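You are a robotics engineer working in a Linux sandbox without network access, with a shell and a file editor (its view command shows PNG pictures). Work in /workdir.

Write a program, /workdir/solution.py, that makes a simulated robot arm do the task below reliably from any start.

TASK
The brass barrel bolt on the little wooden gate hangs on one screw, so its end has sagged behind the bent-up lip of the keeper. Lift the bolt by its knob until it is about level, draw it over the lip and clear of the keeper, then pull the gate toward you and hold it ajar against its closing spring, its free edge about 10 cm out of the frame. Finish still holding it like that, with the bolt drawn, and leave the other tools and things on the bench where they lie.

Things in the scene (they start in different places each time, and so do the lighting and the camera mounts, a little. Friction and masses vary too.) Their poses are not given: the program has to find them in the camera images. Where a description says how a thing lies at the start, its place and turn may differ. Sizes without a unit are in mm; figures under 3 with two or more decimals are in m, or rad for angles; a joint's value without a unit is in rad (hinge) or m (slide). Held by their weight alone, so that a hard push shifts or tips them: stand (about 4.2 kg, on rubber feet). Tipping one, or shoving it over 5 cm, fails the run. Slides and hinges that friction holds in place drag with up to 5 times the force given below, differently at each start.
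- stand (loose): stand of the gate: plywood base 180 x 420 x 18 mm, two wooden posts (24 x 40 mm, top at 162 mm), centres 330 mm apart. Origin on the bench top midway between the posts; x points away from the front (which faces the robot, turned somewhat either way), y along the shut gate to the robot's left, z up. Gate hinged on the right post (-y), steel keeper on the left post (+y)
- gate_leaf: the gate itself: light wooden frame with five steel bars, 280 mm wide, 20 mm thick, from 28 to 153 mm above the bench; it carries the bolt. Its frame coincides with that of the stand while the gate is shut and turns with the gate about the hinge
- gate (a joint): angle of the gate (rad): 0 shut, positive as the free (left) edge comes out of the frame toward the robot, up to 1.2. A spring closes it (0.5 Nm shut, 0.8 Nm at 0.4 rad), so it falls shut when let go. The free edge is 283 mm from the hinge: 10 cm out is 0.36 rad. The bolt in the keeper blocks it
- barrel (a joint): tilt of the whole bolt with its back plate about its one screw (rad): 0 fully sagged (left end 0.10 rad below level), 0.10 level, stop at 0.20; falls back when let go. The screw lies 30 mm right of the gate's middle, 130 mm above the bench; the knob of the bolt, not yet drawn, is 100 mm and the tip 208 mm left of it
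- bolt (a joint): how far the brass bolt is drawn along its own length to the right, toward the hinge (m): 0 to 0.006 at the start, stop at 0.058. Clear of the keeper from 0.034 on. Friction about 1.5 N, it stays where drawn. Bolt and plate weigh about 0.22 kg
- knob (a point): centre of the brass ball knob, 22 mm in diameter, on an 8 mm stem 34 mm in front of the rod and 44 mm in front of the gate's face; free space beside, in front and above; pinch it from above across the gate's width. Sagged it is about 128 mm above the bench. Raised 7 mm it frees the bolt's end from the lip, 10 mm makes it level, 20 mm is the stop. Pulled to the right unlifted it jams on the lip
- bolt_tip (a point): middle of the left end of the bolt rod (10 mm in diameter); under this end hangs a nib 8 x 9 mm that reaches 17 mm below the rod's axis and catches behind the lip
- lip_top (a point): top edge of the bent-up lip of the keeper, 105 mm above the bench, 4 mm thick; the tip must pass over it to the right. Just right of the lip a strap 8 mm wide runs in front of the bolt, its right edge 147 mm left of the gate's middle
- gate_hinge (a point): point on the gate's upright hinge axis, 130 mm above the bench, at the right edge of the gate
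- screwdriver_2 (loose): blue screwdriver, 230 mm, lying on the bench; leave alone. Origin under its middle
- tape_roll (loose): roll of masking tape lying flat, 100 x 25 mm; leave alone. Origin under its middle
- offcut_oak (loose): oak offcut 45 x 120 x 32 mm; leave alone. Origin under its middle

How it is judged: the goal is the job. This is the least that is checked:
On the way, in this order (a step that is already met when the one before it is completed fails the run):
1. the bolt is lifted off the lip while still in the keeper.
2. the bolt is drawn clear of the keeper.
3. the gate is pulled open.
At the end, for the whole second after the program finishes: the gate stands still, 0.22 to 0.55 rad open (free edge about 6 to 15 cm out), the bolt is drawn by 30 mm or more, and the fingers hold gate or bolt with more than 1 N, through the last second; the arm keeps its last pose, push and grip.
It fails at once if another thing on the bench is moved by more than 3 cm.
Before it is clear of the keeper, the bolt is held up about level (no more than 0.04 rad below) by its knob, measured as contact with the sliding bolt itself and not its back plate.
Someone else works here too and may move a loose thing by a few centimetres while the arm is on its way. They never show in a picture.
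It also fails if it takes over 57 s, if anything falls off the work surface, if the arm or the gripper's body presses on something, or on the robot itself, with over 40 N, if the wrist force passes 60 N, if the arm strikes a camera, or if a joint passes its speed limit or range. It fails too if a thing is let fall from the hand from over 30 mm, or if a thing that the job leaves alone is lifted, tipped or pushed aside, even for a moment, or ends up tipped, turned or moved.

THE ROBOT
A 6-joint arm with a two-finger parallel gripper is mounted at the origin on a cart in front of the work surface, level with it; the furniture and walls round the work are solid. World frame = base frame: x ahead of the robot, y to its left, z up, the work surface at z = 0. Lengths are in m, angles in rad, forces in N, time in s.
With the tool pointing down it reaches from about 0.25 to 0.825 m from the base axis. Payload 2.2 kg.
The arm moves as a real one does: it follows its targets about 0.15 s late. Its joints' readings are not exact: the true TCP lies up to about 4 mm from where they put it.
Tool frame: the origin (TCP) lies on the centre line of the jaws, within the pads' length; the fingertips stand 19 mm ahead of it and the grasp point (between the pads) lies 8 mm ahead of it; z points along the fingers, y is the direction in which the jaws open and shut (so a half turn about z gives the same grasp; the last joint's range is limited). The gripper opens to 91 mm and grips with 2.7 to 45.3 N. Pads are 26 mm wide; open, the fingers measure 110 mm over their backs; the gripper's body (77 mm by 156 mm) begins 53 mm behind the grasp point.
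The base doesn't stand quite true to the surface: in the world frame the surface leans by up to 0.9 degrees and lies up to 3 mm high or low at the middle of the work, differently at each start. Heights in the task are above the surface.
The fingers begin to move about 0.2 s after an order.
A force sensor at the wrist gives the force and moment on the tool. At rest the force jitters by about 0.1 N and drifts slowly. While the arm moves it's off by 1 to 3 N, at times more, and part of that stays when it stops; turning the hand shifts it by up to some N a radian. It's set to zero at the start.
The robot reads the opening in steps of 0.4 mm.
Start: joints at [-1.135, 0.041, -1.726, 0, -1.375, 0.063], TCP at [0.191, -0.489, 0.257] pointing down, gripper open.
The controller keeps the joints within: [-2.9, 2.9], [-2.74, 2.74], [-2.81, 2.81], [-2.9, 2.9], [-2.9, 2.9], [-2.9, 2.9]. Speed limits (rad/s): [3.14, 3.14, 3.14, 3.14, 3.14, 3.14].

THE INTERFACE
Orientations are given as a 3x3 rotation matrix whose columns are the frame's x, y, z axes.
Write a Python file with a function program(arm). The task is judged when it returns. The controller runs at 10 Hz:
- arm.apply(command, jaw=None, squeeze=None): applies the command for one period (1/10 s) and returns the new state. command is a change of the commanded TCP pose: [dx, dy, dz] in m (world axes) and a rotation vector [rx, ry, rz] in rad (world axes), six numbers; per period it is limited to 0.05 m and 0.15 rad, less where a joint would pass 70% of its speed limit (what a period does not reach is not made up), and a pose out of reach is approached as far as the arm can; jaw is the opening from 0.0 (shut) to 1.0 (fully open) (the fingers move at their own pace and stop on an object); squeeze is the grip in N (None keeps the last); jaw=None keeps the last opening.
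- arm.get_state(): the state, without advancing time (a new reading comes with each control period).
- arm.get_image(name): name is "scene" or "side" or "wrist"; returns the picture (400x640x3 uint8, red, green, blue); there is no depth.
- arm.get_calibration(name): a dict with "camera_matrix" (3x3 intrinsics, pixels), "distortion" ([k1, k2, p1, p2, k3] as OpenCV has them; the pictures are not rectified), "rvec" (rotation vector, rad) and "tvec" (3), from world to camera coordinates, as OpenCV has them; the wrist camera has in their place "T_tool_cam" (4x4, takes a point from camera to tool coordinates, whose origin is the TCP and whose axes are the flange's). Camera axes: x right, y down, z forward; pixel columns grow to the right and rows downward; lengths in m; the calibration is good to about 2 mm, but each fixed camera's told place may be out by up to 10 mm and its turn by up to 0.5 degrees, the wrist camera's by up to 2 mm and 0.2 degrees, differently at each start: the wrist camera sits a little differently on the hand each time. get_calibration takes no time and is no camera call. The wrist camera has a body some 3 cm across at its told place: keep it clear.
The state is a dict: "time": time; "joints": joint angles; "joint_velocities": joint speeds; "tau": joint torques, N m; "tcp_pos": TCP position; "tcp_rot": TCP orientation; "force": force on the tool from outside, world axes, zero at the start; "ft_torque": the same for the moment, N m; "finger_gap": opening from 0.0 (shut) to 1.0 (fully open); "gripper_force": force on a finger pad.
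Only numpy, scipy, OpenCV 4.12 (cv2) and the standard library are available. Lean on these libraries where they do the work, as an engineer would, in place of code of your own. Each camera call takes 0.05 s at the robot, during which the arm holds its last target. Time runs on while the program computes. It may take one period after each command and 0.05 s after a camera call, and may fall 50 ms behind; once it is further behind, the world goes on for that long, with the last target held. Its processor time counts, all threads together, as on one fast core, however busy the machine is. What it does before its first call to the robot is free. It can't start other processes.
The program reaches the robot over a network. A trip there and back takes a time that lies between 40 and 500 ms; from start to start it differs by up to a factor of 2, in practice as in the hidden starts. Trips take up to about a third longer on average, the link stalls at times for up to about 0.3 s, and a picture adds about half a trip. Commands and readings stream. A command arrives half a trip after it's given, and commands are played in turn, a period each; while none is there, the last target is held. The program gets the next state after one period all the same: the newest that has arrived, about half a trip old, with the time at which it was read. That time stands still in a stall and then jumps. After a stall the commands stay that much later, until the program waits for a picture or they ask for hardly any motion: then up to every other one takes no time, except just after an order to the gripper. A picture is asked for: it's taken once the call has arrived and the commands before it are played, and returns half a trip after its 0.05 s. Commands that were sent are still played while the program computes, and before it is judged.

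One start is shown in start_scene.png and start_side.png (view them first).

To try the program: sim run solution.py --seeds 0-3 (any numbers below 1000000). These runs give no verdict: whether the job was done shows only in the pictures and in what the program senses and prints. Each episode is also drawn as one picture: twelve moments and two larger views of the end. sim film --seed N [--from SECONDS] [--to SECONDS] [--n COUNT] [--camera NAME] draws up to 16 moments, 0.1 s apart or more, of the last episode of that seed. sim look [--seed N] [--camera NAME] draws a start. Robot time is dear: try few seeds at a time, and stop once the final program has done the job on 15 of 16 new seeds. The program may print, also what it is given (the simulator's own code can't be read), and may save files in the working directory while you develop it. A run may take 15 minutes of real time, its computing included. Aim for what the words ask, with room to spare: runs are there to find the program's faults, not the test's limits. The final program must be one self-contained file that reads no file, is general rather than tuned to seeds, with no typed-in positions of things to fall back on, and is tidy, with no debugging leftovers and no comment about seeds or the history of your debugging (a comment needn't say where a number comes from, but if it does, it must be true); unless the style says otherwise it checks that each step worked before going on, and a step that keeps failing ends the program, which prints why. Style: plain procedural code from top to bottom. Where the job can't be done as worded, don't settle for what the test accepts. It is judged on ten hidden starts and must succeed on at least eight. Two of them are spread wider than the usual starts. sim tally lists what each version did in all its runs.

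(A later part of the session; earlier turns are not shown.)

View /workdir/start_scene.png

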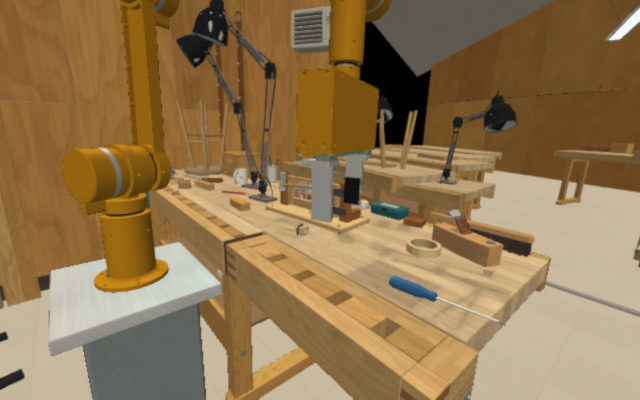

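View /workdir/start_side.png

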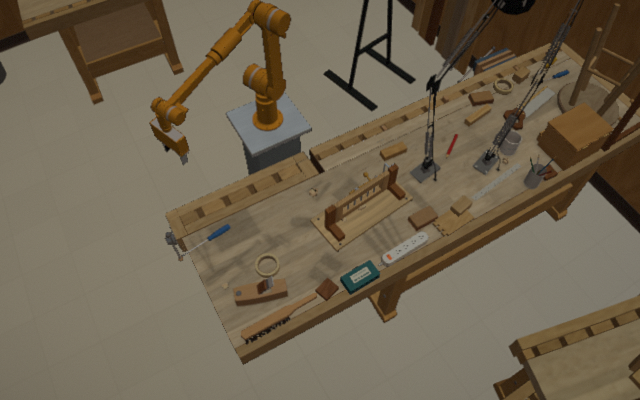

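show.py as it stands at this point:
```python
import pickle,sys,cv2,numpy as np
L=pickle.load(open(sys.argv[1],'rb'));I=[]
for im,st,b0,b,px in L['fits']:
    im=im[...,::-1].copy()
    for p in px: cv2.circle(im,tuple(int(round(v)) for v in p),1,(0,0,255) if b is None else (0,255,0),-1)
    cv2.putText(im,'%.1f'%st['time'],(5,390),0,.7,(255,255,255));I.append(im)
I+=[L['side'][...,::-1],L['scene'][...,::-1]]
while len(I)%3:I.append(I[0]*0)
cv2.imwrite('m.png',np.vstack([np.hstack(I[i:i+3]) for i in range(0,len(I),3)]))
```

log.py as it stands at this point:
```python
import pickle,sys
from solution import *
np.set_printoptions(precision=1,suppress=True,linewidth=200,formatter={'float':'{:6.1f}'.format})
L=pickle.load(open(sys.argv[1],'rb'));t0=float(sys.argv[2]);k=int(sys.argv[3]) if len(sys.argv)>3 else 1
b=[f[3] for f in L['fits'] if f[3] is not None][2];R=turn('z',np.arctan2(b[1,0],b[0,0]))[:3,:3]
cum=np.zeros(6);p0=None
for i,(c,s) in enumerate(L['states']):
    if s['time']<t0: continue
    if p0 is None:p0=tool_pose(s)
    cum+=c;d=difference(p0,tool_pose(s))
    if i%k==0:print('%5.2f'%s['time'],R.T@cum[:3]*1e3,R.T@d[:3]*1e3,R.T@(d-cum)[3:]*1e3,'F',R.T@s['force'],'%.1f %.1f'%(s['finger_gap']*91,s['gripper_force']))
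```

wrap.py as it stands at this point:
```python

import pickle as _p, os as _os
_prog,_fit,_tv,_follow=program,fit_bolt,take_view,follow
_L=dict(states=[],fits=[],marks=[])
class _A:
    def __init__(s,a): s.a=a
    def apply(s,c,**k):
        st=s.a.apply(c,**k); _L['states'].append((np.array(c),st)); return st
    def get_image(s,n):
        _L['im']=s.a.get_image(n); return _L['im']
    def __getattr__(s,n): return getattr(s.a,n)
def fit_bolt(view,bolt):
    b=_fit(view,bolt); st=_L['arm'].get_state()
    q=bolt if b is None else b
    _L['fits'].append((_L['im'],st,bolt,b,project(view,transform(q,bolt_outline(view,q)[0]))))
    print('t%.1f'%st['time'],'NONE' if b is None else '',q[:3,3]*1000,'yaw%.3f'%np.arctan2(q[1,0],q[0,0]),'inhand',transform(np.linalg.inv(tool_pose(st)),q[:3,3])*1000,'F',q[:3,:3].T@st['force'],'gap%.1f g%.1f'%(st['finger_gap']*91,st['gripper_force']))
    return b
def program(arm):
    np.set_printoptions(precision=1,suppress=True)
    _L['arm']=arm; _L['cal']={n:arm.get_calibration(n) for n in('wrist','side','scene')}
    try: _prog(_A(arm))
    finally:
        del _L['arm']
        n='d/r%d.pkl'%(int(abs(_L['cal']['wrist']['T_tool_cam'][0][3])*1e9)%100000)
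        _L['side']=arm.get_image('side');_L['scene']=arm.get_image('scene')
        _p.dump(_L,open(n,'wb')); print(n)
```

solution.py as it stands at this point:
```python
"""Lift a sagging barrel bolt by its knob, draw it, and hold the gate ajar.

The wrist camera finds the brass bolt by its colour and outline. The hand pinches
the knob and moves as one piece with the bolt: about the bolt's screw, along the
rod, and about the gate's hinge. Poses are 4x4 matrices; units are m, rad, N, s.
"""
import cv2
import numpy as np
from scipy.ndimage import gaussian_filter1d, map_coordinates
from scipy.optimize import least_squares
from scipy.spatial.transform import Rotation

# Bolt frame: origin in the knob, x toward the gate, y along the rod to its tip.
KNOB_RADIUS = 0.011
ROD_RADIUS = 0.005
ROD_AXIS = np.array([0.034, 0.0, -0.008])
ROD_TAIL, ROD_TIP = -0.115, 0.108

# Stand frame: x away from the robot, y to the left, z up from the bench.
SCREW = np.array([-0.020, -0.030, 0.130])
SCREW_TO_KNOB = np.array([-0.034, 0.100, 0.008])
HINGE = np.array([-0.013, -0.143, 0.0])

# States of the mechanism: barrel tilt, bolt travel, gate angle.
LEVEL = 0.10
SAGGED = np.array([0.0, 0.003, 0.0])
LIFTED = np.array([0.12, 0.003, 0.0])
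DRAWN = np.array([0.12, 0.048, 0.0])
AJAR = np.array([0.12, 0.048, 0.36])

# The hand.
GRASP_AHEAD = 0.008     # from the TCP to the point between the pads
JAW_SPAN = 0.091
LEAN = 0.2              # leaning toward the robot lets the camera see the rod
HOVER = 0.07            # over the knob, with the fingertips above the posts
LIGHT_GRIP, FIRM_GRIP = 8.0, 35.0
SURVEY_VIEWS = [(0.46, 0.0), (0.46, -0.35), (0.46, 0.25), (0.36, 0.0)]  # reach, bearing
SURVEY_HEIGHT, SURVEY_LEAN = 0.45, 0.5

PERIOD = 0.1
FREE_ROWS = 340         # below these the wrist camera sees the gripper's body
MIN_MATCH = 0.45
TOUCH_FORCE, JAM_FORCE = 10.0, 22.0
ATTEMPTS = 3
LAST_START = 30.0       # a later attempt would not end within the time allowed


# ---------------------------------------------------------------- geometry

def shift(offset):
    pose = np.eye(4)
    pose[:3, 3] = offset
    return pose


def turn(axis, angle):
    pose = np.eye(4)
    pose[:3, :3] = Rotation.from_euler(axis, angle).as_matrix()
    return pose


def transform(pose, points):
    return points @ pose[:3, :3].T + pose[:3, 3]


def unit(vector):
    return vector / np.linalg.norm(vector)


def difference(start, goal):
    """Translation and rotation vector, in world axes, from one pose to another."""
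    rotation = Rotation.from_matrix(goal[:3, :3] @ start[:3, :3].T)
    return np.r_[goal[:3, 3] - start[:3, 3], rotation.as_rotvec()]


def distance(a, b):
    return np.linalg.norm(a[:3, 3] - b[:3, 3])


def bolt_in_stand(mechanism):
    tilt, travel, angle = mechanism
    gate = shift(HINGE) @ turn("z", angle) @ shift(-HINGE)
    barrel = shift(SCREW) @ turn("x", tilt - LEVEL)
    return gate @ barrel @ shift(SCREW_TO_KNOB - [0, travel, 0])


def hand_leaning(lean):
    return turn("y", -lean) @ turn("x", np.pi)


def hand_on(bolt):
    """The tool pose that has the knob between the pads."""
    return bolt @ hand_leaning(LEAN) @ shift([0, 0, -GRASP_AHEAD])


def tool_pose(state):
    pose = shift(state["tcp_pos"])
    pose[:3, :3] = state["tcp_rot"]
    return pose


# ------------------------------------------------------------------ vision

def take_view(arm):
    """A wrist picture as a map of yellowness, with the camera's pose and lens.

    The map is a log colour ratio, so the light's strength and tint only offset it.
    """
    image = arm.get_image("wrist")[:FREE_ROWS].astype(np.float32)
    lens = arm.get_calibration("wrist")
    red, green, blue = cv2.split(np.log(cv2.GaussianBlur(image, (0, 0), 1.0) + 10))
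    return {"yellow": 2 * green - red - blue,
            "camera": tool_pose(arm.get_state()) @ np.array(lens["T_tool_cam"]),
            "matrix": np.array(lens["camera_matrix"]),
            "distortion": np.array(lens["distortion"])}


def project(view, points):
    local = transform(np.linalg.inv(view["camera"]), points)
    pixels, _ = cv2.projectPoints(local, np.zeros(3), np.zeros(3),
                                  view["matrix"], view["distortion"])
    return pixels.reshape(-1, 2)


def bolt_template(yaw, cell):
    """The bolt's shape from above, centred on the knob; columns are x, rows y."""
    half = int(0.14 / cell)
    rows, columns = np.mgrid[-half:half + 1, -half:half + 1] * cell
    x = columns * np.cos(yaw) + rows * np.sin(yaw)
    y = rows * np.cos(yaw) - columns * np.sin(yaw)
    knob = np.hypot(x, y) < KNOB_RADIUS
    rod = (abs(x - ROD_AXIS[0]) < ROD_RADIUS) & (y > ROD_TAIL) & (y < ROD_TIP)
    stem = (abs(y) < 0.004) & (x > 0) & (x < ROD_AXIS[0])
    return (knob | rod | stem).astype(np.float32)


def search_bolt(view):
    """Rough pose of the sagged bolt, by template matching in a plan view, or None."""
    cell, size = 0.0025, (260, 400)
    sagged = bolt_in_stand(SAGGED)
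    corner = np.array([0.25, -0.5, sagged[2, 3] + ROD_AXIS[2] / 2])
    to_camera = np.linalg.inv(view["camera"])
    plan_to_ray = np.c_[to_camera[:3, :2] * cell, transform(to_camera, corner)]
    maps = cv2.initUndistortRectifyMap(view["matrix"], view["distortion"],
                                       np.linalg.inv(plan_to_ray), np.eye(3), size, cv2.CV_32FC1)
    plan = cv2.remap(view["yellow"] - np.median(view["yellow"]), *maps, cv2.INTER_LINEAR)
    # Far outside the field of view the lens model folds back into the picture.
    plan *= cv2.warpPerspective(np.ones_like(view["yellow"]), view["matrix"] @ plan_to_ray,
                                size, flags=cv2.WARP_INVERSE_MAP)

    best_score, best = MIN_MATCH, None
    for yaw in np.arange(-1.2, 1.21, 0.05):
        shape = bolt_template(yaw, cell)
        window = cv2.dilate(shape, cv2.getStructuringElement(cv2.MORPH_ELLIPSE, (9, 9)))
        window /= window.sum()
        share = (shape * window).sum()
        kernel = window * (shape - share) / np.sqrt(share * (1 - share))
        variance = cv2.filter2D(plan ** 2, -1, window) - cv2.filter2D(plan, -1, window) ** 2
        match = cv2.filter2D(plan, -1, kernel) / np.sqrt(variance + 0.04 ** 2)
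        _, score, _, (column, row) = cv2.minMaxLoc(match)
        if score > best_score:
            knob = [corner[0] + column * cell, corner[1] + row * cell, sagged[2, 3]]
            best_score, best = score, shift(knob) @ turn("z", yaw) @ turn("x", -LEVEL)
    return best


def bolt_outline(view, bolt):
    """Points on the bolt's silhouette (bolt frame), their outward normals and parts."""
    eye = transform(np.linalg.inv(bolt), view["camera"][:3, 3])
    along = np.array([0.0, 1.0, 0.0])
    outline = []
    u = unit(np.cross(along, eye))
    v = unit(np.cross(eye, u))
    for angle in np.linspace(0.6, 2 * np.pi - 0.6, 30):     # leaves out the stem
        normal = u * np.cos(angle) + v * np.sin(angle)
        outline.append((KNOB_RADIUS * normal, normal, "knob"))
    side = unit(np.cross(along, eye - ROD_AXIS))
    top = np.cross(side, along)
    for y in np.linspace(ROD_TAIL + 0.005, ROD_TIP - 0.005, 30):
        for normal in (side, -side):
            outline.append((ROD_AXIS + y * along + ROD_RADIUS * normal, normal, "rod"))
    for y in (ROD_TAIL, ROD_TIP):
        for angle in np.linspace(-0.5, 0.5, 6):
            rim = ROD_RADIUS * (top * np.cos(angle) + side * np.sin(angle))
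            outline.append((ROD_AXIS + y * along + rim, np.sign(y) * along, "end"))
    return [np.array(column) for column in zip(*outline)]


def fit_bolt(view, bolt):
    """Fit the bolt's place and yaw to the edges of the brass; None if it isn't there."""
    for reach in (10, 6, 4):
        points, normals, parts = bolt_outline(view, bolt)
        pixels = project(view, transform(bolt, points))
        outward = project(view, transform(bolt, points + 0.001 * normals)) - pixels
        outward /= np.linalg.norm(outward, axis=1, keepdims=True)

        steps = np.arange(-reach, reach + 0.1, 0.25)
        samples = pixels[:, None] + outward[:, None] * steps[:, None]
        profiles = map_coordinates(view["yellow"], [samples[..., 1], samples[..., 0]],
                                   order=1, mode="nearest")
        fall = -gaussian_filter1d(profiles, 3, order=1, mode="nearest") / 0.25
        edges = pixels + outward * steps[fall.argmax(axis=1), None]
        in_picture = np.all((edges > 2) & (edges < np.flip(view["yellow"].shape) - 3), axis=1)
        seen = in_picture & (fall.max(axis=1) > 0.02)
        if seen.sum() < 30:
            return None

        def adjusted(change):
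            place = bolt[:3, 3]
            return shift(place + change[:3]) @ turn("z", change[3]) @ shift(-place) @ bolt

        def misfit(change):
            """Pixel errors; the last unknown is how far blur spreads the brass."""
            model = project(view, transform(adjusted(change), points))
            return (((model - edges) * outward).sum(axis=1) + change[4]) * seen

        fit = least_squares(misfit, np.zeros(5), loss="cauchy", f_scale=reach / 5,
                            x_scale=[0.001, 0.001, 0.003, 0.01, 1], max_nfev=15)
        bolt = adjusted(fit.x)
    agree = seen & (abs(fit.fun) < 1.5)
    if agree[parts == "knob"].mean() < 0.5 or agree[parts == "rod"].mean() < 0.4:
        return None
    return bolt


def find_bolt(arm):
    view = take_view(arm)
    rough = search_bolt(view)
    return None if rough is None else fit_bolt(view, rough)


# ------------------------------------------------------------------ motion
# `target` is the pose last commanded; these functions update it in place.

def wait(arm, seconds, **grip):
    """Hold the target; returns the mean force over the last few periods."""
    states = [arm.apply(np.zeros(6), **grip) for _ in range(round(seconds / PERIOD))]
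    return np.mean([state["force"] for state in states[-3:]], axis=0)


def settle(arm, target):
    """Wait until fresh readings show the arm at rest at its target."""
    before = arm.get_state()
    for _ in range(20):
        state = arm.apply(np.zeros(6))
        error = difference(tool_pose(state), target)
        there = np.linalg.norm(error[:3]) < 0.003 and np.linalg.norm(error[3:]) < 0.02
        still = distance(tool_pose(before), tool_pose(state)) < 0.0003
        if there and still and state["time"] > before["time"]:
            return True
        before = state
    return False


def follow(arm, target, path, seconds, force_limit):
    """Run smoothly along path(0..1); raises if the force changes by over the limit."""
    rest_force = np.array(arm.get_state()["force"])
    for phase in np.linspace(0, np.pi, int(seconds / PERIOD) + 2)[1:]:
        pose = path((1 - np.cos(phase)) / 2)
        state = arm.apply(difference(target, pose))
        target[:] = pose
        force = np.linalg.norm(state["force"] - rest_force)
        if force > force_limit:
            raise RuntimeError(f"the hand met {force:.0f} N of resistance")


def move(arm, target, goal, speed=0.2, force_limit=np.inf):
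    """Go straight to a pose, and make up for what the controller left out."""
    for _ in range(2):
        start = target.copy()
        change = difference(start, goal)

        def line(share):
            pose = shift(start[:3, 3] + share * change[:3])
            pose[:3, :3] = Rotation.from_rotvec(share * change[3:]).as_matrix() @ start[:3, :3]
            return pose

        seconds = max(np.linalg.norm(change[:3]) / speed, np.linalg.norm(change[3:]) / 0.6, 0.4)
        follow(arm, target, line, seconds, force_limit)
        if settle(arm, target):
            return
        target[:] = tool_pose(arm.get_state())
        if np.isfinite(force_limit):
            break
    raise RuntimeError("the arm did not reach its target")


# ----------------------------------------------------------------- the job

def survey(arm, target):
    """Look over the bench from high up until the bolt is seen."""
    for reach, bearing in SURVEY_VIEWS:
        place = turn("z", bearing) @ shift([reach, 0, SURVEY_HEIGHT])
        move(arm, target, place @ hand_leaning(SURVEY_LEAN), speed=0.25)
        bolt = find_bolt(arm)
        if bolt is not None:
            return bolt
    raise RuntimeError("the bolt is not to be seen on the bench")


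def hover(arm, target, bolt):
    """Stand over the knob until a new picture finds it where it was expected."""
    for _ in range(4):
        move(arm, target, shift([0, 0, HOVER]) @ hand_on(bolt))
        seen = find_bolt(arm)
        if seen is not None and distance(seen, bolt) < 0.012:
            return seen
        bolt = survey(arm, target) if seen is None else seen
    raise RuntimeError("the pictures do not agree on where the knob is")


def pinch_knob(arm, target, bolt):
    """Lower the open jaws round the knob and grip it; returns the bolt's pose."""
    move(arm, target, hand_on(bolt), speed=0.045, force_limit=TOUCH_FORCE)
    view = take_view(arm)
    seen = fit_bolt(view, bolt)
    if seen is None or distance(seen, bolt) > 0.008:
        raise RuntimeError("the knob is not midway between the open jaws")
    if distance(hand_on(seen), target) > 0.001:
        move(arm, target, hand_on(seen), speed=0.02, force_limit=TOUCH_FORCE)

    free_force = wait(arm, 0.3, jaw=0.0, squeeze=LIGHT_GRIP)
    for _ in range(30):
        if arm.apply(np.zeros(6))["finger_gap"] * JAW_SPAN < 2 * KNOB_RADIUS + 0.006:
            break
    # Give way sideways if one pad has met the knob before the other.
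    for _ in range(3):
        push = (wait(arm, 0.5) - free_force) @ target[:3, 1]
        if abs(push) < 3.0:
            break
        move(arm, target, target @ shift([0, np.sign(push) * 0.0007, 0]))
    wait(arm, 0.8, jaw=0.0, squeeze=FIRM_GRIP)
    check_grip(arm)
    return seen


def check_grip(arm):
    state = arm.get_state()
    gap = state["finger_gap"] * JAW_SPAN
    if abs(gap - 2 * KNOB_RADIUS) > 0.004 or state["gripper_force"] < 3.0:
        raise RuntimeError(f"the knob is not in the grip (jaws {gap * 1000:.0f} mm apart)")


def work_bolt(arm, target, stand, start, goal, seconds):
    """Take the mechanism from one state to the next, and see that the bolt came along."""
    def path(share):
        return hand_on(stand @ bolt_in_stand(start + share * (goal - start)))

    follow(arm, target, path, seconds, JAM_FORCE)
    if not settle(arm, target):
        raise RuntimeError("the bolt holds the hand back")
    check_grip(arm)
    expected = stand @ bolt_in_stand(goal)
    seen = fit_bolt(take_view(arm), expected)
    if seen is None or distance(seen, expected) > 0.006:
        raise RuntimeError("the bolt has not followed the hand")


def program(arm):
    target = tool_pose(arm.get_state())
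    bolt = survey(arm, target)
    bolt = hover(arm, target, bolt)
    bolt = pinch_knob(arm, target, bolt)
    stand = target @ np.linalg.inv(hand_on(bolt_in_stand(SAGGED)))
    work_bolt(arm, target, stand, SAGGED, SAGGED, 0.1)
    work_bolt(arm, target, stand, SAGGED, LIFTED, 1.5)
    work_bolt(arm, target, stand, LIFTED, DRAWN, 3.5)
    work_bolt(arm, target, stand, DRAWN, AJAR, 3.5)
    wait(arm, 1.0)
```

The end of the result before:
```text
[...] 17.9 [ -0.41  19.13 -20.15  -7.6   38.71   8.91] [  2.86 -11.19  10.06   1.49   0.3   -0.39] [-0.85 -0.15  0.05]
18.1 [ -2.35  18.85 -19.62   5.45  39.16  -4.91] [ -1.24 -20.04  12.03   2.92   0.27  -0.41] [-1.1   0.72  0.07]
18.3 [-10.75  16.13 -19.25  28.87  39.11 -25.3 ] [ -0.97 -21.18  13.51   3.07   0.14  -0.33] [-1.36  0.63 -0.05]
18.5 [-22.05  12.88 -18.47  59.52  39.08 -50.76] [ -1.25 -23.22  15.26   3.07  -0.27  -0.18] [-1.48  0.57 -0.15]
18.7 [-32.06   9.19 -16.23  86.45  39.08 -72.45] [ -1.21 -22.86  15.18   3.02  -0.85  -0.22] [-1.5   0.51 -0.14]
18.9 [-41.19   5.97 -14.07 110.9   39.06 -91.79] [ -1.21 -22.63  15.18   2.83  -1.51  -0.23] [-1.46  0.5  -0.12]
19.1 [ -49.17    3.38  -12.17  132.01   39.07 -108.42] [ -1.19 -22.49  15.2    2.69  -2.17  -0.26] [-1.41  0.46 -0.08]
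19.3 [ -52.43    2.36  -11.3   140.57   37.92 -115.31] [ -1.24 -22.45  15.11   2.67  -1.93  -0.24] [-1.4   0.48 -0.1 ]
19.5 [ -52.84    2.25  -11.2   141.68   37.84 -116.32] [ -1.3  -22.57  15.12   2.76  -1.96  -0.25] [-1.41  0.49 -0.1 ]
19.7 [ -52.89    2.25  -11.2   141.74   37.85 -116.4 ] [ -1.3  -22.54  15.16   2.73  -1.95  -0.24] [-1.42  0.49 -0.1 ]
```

```bash
cd /workdir; python3 - <<'E'
s=open('solution.py').read()
s=s.replace('''    for y in (ROD_TAIL, ROD_TIP):
        for angle in np.linspace(-0.5, 0.5, 6):
            rim = ROD_RADIUS * (top * np.cos(angle) + side * np.sin(angle))
            outline.append((ROD_AXIS + y * along + rim, np.sign(y) * along, "end"))
''','''    for angle in np.linspace(-0.5, 0.5, 8):                 # the keeper can hide the tip
        rim = ROD_RADIUS * (top * np.cos(angle) + side * np.sin(angle))
        outline.append((ROD_AXIS + ROD_TAIL * along + rim, -along, "tail"))
''')
open('solution.py','w').write(s)
E
cat > t3.py <<'E'
import solution as S
from solution import *
import pickle,sys
np.set_printoptions(precision=1,suppress=True,linewidth=200)
L=pickle.load(open(sys.argv[1],'rb'))
class A:
    def __init__(s,im,st): s.im,s.st=im,st
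    def get_image(s,n): return s.im
    def get_state(s): return s.st
    def get_calibration(s,n): return L['cal'][n]
for tail in (-.113,-.114,-.115,-.116):
  S.ROD_TAIL=tail;print(tail)
  for im,st,b0,b,px in L['fits']:
    v=take_view(A(im,st));b=fit_bolt(v,b0)
    eye=transform(np.linalg.inv(b),v['camera'][:3,3]);top=unit((eye-ROD_AXIS)*[1,0,1])
    ys=np.arange(-.125,.12,.0002);p=project(v,transform(b,ROD_AXIS+top*.006+np.outer(ys,[0,1,0])))
    f=gaussian_filter1d(map_coordinates(v['yellow'],p.T[::-1],order=1),2);m=f>np.median(f)-.14
    print(b[:3,3]*1e3,ys[1:][m[1:]!=m[:-1]]*1e3)
E
python3 t3.py d/r60433.pkl
```

```text
-0.113
[ 611.7 -120.6  131.7] [-112.4  -84.6  -69.2   26.4   42.    82.    90.4  108. ]
[ 610.7 -123.7  129.7] [-112.6  -85.   -69.8   26.6   41.4   94.2  105.6  107.8]
[ 610.4 -124.4  129.1] [-112.2  -85.4  -69.8   26.8   41.6  103.6]
[ 610.3 -125.   129. ] [-112.2  -84.8  -69.2   27.4   42.2  105. ]
-0.114
[ 613.1 -121.6  128.2] [-113.4  -85.4  -69.8   26.6   42.2   82.6   91.   108.6]
[ 610.6 -123.7  128. ] [-113.4  -85.6  -70.4   26.8   41.6   94.8  106.2  108.4]
[ 610.3 -124.5  128. ] [-113.   -86.   -70.4   27.    41.8  104.2]
[ 610.2 -125.1  127.8] [-113.2  -85.6  -69.8   27.6   42.6  105.8]
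-0.115
[ 614.6 -122.7  124.1] [-114.4  -86.2  -70.4   26.8   42.4   83.2   91.8  109.6]
[ 610.4 -123.8  126.3] [-114.4  -86.4  -71.    26.8   42.    95.6  107.   109.2]
[ 610.2 -124.5  126.7] [-114.   -86.8  -71.    27.    42.   105. ]
[ 610.  -125.3  126.4] [-114.2  -86.4  -70.4   27.8   43.   106.8]
-0.116
[ 616.  -123.7  120.3] [-115.4  -87.   -71.    26.8   42.8   83.8   92.4  110.4]
[ 610.3 -123.9  124.4] [-115.4  -87.2  -71.6   27.    42.2   96.2  107.8  110. ]
[ 610.1 -124.6  125.4] [-115.2  -87.8  -71.8   27.2   42.4  105.8]
[ 609.9 -125.4  125.1] [-115.2  -87.2  -71.2   28.    43.2  107.6]
```

```bash
cd /workdir; python3 - <<'E'
s=open('solution.py').read()
s=s.replace("-0.115, 0.108\n","-0.114, 0.108\nCLIPS = np.array([-0.082, 0.030])   # y of the rod's steel guides when it is not drawn\nCLIP_WIDTH = 0.015\n")
a=s.index("# States of the mech");b=s.index("# The hand.")
s=s[:a]+'''# A state of the mechanism is (barrel tilt, bolt travel, gate angle).
LEVEL = 0.10
LIFTED = 0.12           # a touch over level, to spare the lip
DRAWN = 0.048
CLEAR = 0.039           # least travel at which the gate is pulled
AJAR = 0.36

'''+s[b:]
s=s.replace("sagged = bolt_in_stand(SAGGED)","sagged = bolt_in_stand(np.zeros(3))")
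s=s.replace("LIGHT_GRIP, FIRM_GRIP = 8.0, 35.0","LIGHT_GRIP, FIRM_GRIP = 5.0, 28.0")
s=s.replace('''def find_bolt(arm):''','''def bolt_travel(view, bolt):
    """How far the bolt is drawn, from where the steel guides cover the rod."""
    travels = np.arange(-0.004, 0.064, 0.00025)
    covered = (CLIPS[:, None] + np.linspace(-0.5, 0.5, 30) * CLIP_WIDTH).ravel()
    y = (travels[:, None] + covered).ravel()
    points = ROD_AXIS + [0, 0, 1.2 * ROD_RADIUS] + np.outer(y, [0, 1, 0])
    pixels = project(view, transform(bolt, points))
    yellow = map_coordinates(view["yellow"], pixels.T[::-1], order=1, mode="nearest")
    return travels[yellow.reshape(len(travels), -1).mean(axis=1).argmin()]


def find_bolt(arm):''')
s=s[:s.index("# ------------------------------------------------------------------ motion")]+'''# ------------------------------------------------------------------ motion
# `target` is the pose last commanded; it is kept up to date in place.

def command(arm, target, pose, force_limit):
    state = arm.apply(difference(target, pose))
    target[:] = pose
    force = np.linalg.norm(state["force"])
    if force > force_limit:
        raise RuntimeError(f"the hand met {force:.0f} N of resistance")
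    return state


def wait(arm, seconds, **grip):
    for _ in range(round(seconds / PERIOD)):
        arm.apply(np.zeros(6), **grip)


def ramp(seconds):
    """A smooth rise to 1, one value per period."""
    return (1 - np.cos(np.linspace(0, np.pi, int(seconds / PERIOD) + 2)[1:])) / 2


def settle(arm, target, force_limit):
    """Wait until fresh readings show the arm at rest at its target."""
    before = arm.get_state()
    for _ in range(25):
        state = command(arm, target, target, force_limit)
        error = difference(tool_pose(state), target)
        there = np.linalg.norm(error[:3]) < 0.003 and np.linalg.norm(error[3:]) < 0.02
        still = distance(tool_pose(before), tool_pose(state)) < 0.0003
        if there and still and state["time"] > before["time"]:
            return True
        before = state
    return False


def move(arm, target, goal, speed, force_limit=TOUCH_FORCE):
    """Go straight to a pose, and make up for what the controller left out."""
    for _ in range(2):
        start = target.copy()
        change = difference(start, goal)
        seconds = max(np.linalg.norm(change[:3]) / speed, np.linalg.norm(change[3:]) / 0.6, 0.4)
        for share in ramp(seconds):
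            pose = shift(start[:3, 3] + share * change[:3])
            pose[:3, :3] = Rotation.from_rotvec(share * change[3:]).as_matrix() @ start[:3, :3]
            command(arm, target, pose, force_limit)
        if settle(arm, target, force_limit):
            return
        target[:] = tool_pose(arm.get_state())
    raise RuntimeError("the arm did not reach its target")


def steer(arm, target, stand, start, goal, seconds, tolerance):
    """Carry the gripped knob from one state of the mechanism to another.

    Under load, joint friction holds the arm some millimetres off its target, so
    the error is integrated into a trim. Readings arrive late: each is compared
    with the nearest of the recent waypoints.
    """
    def waypoint(share):
        return hand_on(stand @ bolt_in_stand(start + share * (goal - start)))

    trim = target[:3, 3] - waypoint(0)[:3, 3]
    recent = [waypoint(0)[:3, 3]]
    for share in np.r_[ramp(seconds), np.ones(35)]:
        pose = waypoint(share)
        recent = recent[-LATE_PERIODS:] + [pose[:3, 3]]
        state = command(arm, target, shift(trim) @ pose, JAM_FORCE)
        errors = np.array(recent) - state["tcp_pos"]
        if share == 1 and np.all(abs(errors[-1] @ stand[:3, :3]) < tolerance):
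            return
        error = errors[np.linalg.norm(errors, axis=1).argmin()]
        trim = np.clip(trim + TRIM_GAIN * error, -MAX_TRIM, MAX_TRIM)


# ----------------------------------------------------------------- the job

def survey(arm, target):
    """Look over the bench from high up until the bolt is seen."""
    for reach, bearing in SURVEY_VIEWS:
        place = turn("z", bearing) @ shift([reach, 0, SURVEY_HEIGHT])
        move(arm, target, place @ hand_leaning(SURVEY_LEAN), speed=0.25)
        bolt = find_bolt(arm)
        if bolt is not None:
            return bolt
    raise RuntimeError("the bolt is not to be seen on the bench")


def hover(arm, target, bolt):
    """Stand over the knob until a new picture finds it where it was expected."""
    for _ in range(4):
        if bolt is None:
            bolt = survey(arm, target)
        move(arm, target, shift([0, 0, HOVER]) @ hand_on(bolt), speed=0.2)
        seen = find_bolt(arm)
        if seen is not None and distance(seen, bolt) < 0.012:
            return seen
        bolt = seen
    raise RuntimeError("the pictures do not agree on where the knob is")


def check_grip(arm):
    state = arm.get_state()
    gap = state["finger_gap"] * JAW_SPAN
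    if abs(gap - 2 * KNOB_RADIUS) > 0.005 or state["gripper_force"] < 2.0:
        raise RuntimeError(f"the knob is not in the grip (jaws {gap * 1000:.0f} mm apart)")


def pinch_knob(arm, target, bolt):
    """Lower the open jaws round the knob and grip it; returns the bolt's pose and travel."""
    move(arm, target, hand_on(bolt), speed=0.04)
    view = take_view(arm)
    seen = fit_bolt(view, bolt)
    if seen is None or distance(seen, bolt) > 0.008:
        raise RuntimeError("the knob is not midway between the open jaws")
    move(arm, target, hand_on(seen), speed=0.02)

    for _ in range(35):
        state = arm.apply(np.zeros(6), jaw=0.0, squeeze=LIGHT_GRIP)
        if state["finger_gap"] * JAW_SPAN < 2 * KNOB_RADIUS + 0.007:
            break
    wait(arm, 1.0, jaw=0.0, squeeze=FIRM_GRIP)
    check_grip(arm)
    return seen, bolt_travel(view, seen)


def inspect(arm, stand):
    """Check the grip, and measure the state of the mechanism in a new picture."""
    view = take_view(arm)
    check_grip(arm)
    bolt = fit_bolt(view, tool_pose(arm.get_state()) @ np.linalg.inv(hand_on(np.eye(4))))
    if bolt is None:
        raise RuntimeError("the bolt has not followed the hand")
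    travel = bolt_travel(view, bolt)
    knob = transform(np.linalg.inv(stand), bolt[:3, 3]) - HINGE
    shut = bolt_in_stand([LEVEL, travel, 0])[:3, 3] - HINGE
    tilt = LEVEL + (knob[2] - shut[2]) / (SCREW_TO_KNOB[1] - travel)
    angle = np.arctan2(knob[1], knob[0]) - np.arctan2(shut[1], shut[0])
    return tilt, travel, angle


def unbolt_and_open(arm, target, bolt, travel):
    """With the knob in the grip: lift, draw and pull, checking each step."""
    sagged = np.array([0.0, travel, 0.0])
    lifted = np.array([LIFTED, travel, 0.0])
    drawn = np.array([LIFTED, DRAWN, 0.0])
    ajar = np.array([LIFTED, DRAWN, AJAR])
    # Motions start from where the hand is, measurements from where the bolt was seen.
    stand = tool_pose(arm.get_state()) @ np.linalg.inv(hand_on(bolt_in_stand(sagged)))
    stand_seen = bolt @ np.linalg.inv(bolt_in_stand(sagged))

    steer(arm, target, stand, sagged, lifted, 2.5, tolerance=[0.003, 0.003, 0.001])
    tilt, travel, angle = inspect(arm, stand_seen)
    if tilt < LEVEL - 0.02:
        raise RuntimeError(f"the bolt still hangs {LEVEL - tilt:.2f} rad below level")

    steer(arm, target, stand, lifted, drawn, 5.0, tolerance=[0.003, 0.003, 0.002])
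    tilt, travel, angle = inspect(arm, stand_seen)
    if travel < CLEAR:
        raise RuntimeError(f"the bolt is drawn by only {travel * 1000:.0f} mm")

    steer(arm, target, stand, drawn, ajar, 4.0, tolerance=[0.003, 0.003, 0.003])
    wait(arm, 0.5)
    tilt, travel, angle = inspect(arm, stand_seen)
    if abs(angle - AJAR) > 0.08 or travel < 0.034:
        raise RuntimeError(f"the gate is at {angle:.2f} rad, the bolt at {travel * 1000:.0f} mm")
    wait(arm, 1.0)
    print(f"Holding the gate {angle:.2f} rad open, the bolt drawn by {travel * 1000:.0f} mm.")


def let_go(arm, target):
    """Take the load off, open the jaws and rise clear of the gate."""
    command(arm, target, tool_pose(arm.get_state()), np.inf)
    wait(arm, 1.0, jaw=1.0)
    move(arm, target, shift([0, 0, HOVER]) @ target, speed=0.08, force_limit=np.inf)


def program(arm):
    target = tool_pose(arm.get_state())
    bolt = None
    for attempt in range(1, ATTEMPTS + 1):
        try:
            if attempt > 1:
                let_go(arm, target)
            bolt = hover(arm, target, bolt)
            bolt, travel = pinch_knob(arm, target, bolt)
            unbolt_and_open(arm, target, bolt, travel)
            return
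        except RuntimeError as reason:
            print(f"Attempt {attempt} failed: {reason}.")
        if arm.get_state()["time"] > LAST_START:
            break
    print("Giving up: out of attempts or time.")
'''
s=s.replace("ATTEMPTS = 3\n","TRIM_GAIN, MAX_TRIM = 0.08, 0.010\nLATE_PERIODS = 10       # how far a reading may trail its command\nATTEMPTS = 3\n").replace("LAST_START = 30.0","LAST_START = 26.0")
open('solution.py','w').write(s)
w=open('wrap.py').read()
w=w.replace("_prog,_fit,_tv,_follow=program,fit_bolt,take_view,follow","""_prog,_fit,_ins,_pk=program,fit_bolt,inspect,pinch_knob
def inspect(*a):
    r=_ins(*a); print('    tilt %.3f travel %.4f angle %.3f'%r); return r
def pinch_knob(*a):
    r=_pk(*a); print('    travel0 %.4f'%r[1]); _L['marks'].append((len(_L['states']),r)); return r""")
open('wrap.py','w').write(w)
E
cat solution.py wrap.py > dbg.py; sim run dbg.py --seeds 0; python3 show.py $(ls -t d/r*|head -1);  python3 log.py $(ls -t d/r*|head -1) 12.5 3
```

View /workdir/m.png

```text
seed 0: ran (31.0 s, 1.18 s of it while the program computed)
  peaks (forces smoothed over 0.04 s; joint_speed as a share of its limit): {'wrist_N': 14.0, 'joint_speed': 0.3}
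  printed:
    t4.1  [ 613.  -121.5  128.2] yaw-0.283 inhand [-21.  121.4 356.3] F [-1.7 -1.3 -1.2] gap91.0 g0.0
    t7.6  [ 610.7 -123.7  128.7] yaw-0.280 inhand [-15.9  -4.6  76.2] F [-1.5 -0.8 -0.7] gap91.0 g0.0
    t10.4  [ 610.3 -124.4  128. ] yaw-0.281 inhand [-0.8  0.4  9.5] F [-1.5 -1.2 -0.5] gap91.0 g0.0
        travel0 0.0040
    t16.4  [ 610.5 -125.8  139.4] yaw-0.281 inhand [-0.5  0.8  9.8] F [-6.   2.3 -7.8] gap20.7 g28.0
        tilt 0.119 travel 0.0048 angle -0.002
    t22.0  [ 598.5 -166.6  137.4] yaw-0.282 inhand [-0.7  0.8 10. ] F [-7.7  5.1 -4. ] gap20.7 g28.0
        tilt 0.096 travel 0.0485 angle -0.004
    t27.4  [ 539.5 -178.3  139. ] yaw0.070 inhand [0.7 1.1 6. ] F [ 3.4 -4.7  2.9] gap20.7 g28.0
        tilt 0.127 travel 0.0490 angle 0.353
    Holding the gate 0.35 rad open, the bolt drawn by 49 mm.
    d/r60433.pkl
seed 0 drawn, picture: /workdir/pics/film_4_0.png
1 run
12.50 [   0.0    0.0    0.0] [   0.0    0.0    0.0] [   0.0    0.0    0.0] F [  -3.9    8.6   -1.0] 20.7 28.3
12.78 [   0.0    0.0    0.0] [  -0.0    0.0   -0.0] [  -0.0    0.0    0.0] F [  -4.0    8.0   -0.6] 20.7 28.0
13.10 [   0.0    0.0    0.0] [  -0.0   -0.0   -0.0] [  -0.0    0.0   -0.0] F [  -3.9    8.0   -0.7] 20.7 28.0
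13.40 [  -0.0   -0.0    0.2] [  -0.0    0.0    0.0] [  -2.1    0.7   -0.2] F [  -4.0    8.0   -0.6] 20.7 28.0
13.70 [  -0.0   -0.1    1.0] [  -0.0   -0.0   -0.0] [ -11.1    0.8    0.4] F [  -3.9    8.0   -0.6] 20.7 28.0
14.00 [  -0.0   -0.2    2.5] [  -0.0    0.1   -0.1] [ -24.8    1.4    3.7] F [  -2.7    2.7    2.6] 20.7 28.0
14.28 [  -0.0   -0.4    4.5] [  -0.0   -0.0   -0.3] [ -32.3    1.5    3.7] F [  -1.2    3.8    7.0] 20.7 28.0
14.60 [   0.0   -0.6    6.7] [  -0.5   -0.2   -0.1] [ -35.5    2.3    4.5] F [   3.0    4.2    2.8] 20.7 28.0
14.86 [   0.2   -0.9    8.9] [  -1.3   -0.6   -0.0] [ -38.2    4.4    4.0] F [   4.7    4.1   -0.9] 20.7 28.0
15.20 [   0.6   -1.0   11.1] [  -2.4   -1.0    0.4] [ -30.8    6.6    3.5] F [   3.1    3.7   -2.9] 20.7 28.0
15.49 [   1.2   -1.0   13.0] [  -1.7   -1.1    4.8] [ -21.2    5.4    0.9] F [  -0.8    2.7   -2.4] 20.7 28.0
15.80 [   1.5   -1.0   13.5] [  -0.3   -1.3   10.2] [  -8.4    3.3   -1.3] F [  -0.6    3.5   -7.9] 20.7 28.0
16.55 [   1.4   -1.2   13.3] [   0.7   -1.4   13.2] [  -0.6    2.1   -0.6] F [  -6.1    2.7   -7.7] 20.7 28.0
16.87 [   1.3   -2.0   12.9] [   0.7   -1.5   13.2] [  -0.6    2.1   -0.6] F [  -6.0    2.7   -7.7] 20.7 28.0
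17.15 [   1.1   -3.6   12.5] [   0.7   -1.5   13.2] [  -0.0    2.2   -0.3] F [  -6.2    3.9   -7.0] 20.7 28.0
17.45 [   0.9   -5.8   12.1] [   0.7   -1.9   13.2] [   0.7    2.3    0.3] F [  -6.5    4.8   -6.5] 20.7 28.0
17.76 [   0.7   -8.6   11.6] [   0.9   -3.8   13.9] [   0.4    1.2    1.3] F [  -7.8    4.9   -6.0] 20.7 28.0
18.07 [   0.5  -12.0   10.9] [   1.1   -6.4   14.0] [   0.6    1.2    1.3] F [  -8.2    5.4   -5.8] 20.7 28.0
18.38 [   0.2  -15.7   10.2] [   1.2   -9.4   14.0] [   0.8    1.2    1.2] F [  -9.3    5.0   -6.2] 20.7 28.0
18.68 [  -0.1  -19.5    9.5] [   1.3  -12.8   14.0] [   1.0    1.2    1.1] F [ -10.5    5.2   -6.8] 20.7 28.0
18.96 [  -0.4  -23.5    8.8] [   1.4  -16.1   14.0] [   1.2    1.3    1.0] F [ -11.3    5.1   -7.3] 20.7 28.0
19.27 [  -0.7  -27.5    8.1] [   1.2  -20.3   13.8] [   1.0    1.5    1.1] F [ -10.4    5.2   -6.8] 20.7 28.0
19.55 [  -1.0  -31.3    7.4] [   1.0  -24.1   13.5] [   0.7    1.8    1.2] F [  -8.4    5.3   -6.8] 20.7 28.0
19.88 [  -1.2  -34.9    6.8] [   0.9  -28.5   13.0] [   0.6    0.9    1.4] F [  -8.9    4.9   -6.3] 20.7 28.0
20.17 [  -1.4  -37.9    6.3] [   0.9  -32.1   12.6] [   0.4    0.4    1.5] F [  -8.5    5.1   -5.5] 20.7 28.0
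20.47 [  -1.6  -40.6    5.9] [   0.8  -35.5   12.3] [   0.3   -0.1    1.6] F [  -8.2    4.8   -5.3] 20.7 28.0
20.75 [  -1.8  -42.6    5.5] [   0.8  -38.3   12.0] [   0.1   -0.5    1.7] F [  -8.2    5.0   -5.1] 20.7 28.0
21.07 [  -2.0  -44.0    5.2] [   0.7  -40.9   11.8] [   0.0   -1.0    1.8] F [  -7.9    4.9   -4.7] 20.7 28.0
21.37 [  -2.2  -44.6    5.0] [   0.7  -42.7   11.6] [  -0.1   -1.4    1.9] F [  -8.1    5.0   -4.0] 20.7 28.0
22.12 [  -2.7  -44.9    4.8] [   0.7  -44.0   11.5] [  -0.2   -2.3   -0.1] F [  -7.7    5.2   -4.0] 20.7 28.0
22.44 [  -4.6  -45.7    4.6] [   0.6  -44.0   11.4] [  -0.3   -2.2  -10.6] F [  -7.4    5.2   -3.9] 20.7 28.0
22.75 [  -8.0  -47.0    4.5] [   0.5  -44.2   11.4] [  -0.3   -3.1  -27.5] F [  -5.8    5.2   -5.1] 20.7 28.0
23.07 [ -12.5  -48.6    4.3] [  -0.2  -45.1   11.7] [   0.5   -7.0  -43.5] F [  -0.9    4.8   -7.0] 20.7 28.0
23.37 [ -17.9  -50.5    4.0] [  -3.6  -46.5   11.7] [   0.4   -6.0  -56.4] F [  -0.9    5.2   -6.7] 20.7 28.0
23.66 [ -24.1  -52.8    3.8] [  -8.0  -48.1   11.7] [   0.2   -4.7  -67.2] F [  -1.3    4.4   -6.6] 20.7 28.0
23.96 [ -30.5  -55.5    3.5] [ -13.3  -50.1   11.7] [  -0.0   -3.1  -73.8] F [  -0.8    5.0   -6.1] 20.7 28.0
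24.06 [ -36.9  -58.3    3.2] [ -15.3  -50.9   11.7] [  -0.1   -2.5 -102.5] F [  -1.2    4.8   -6.3] 20.7 28.0
24.57 [ -42.8  -61.2    3.0] [ -24.9  -55.1   11.6] [  -0.9   -0.4  -78.5] F [  -1.4    5.1   -4.7] 20.7 28.0
24.86 [ -48.2  -64.1    2.8] [ -30.2  -57.8   11.5] [  -1.4    0.2  -76.5] F [  -1.6    4.7   -4.9] 20.7 28.0
25.17 [ -52.5  -66.4    2.6] [ -35.6  -61.0   11.4] [  -2.3    0.1  -66.4] F [  -2.1    4.3   -4.6] 20.7 28.0
25.45 [ -55.9  -68.1    2.4] [ -40.4  -63.9   11.3] [  -3.3    0.9  -55.3] F [  -2.0    4.1   -4.5] 20.7 28.0
25.75 [ -58.2  -69.1    2.3] [ -44.8  -66.6   11.1] [  -4.3    2.4  -39.0] F [  -1.6    3.4   -2.3] 20.7 28.0
26.05 [ -59.1  -69.1    2.4] [ -50.3  -69.6    8.7] [  -6.9    6.2  -19.3] F [   1.5    0.4    6.9] 20.7 28.0
26.36 [ -59.4  -68.8    2.9] [ -52.5  -71.2    8.7] [  -7.8    6.5   -4.8] F [   2.7   -1.0    5.7] 20.7 28.0
26.66 [ -59.4  -68.8    2.9] [ -53.5  -71.8    8.7] [  -8.6    6.5    0.1] F [   4.3   -2.8    3.4] 20.7 28.0
27.52 [ -59.4  -68.8    2.9] [ -53.7  -71.9    8.8] [  -8.7    6.4   -0.0] F [   4.8   -3.3    2.9] 20.7 28.0
27.82 [ -59.4  -68.8    2.9] [ -53.7  -71.9    8.8] [  -8.7    6.4   -0.0] F [   4.7   -3.4    2.9] 20.7 28.0
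28.13 [ -59.4  -68.8    2.9] [ -53.7  -71.9    8.8] [  -8.7    6.4   -0.0] F [   4.7   -3.3    2.9] 20.7 28.0
28.42 [ -59.4  -68.8    2.9] [ -53.7  -71.9    8.8] [  -8.7    6.4    0.0] F [   4.7   -3.3    2.9] 20.7 28.0
```

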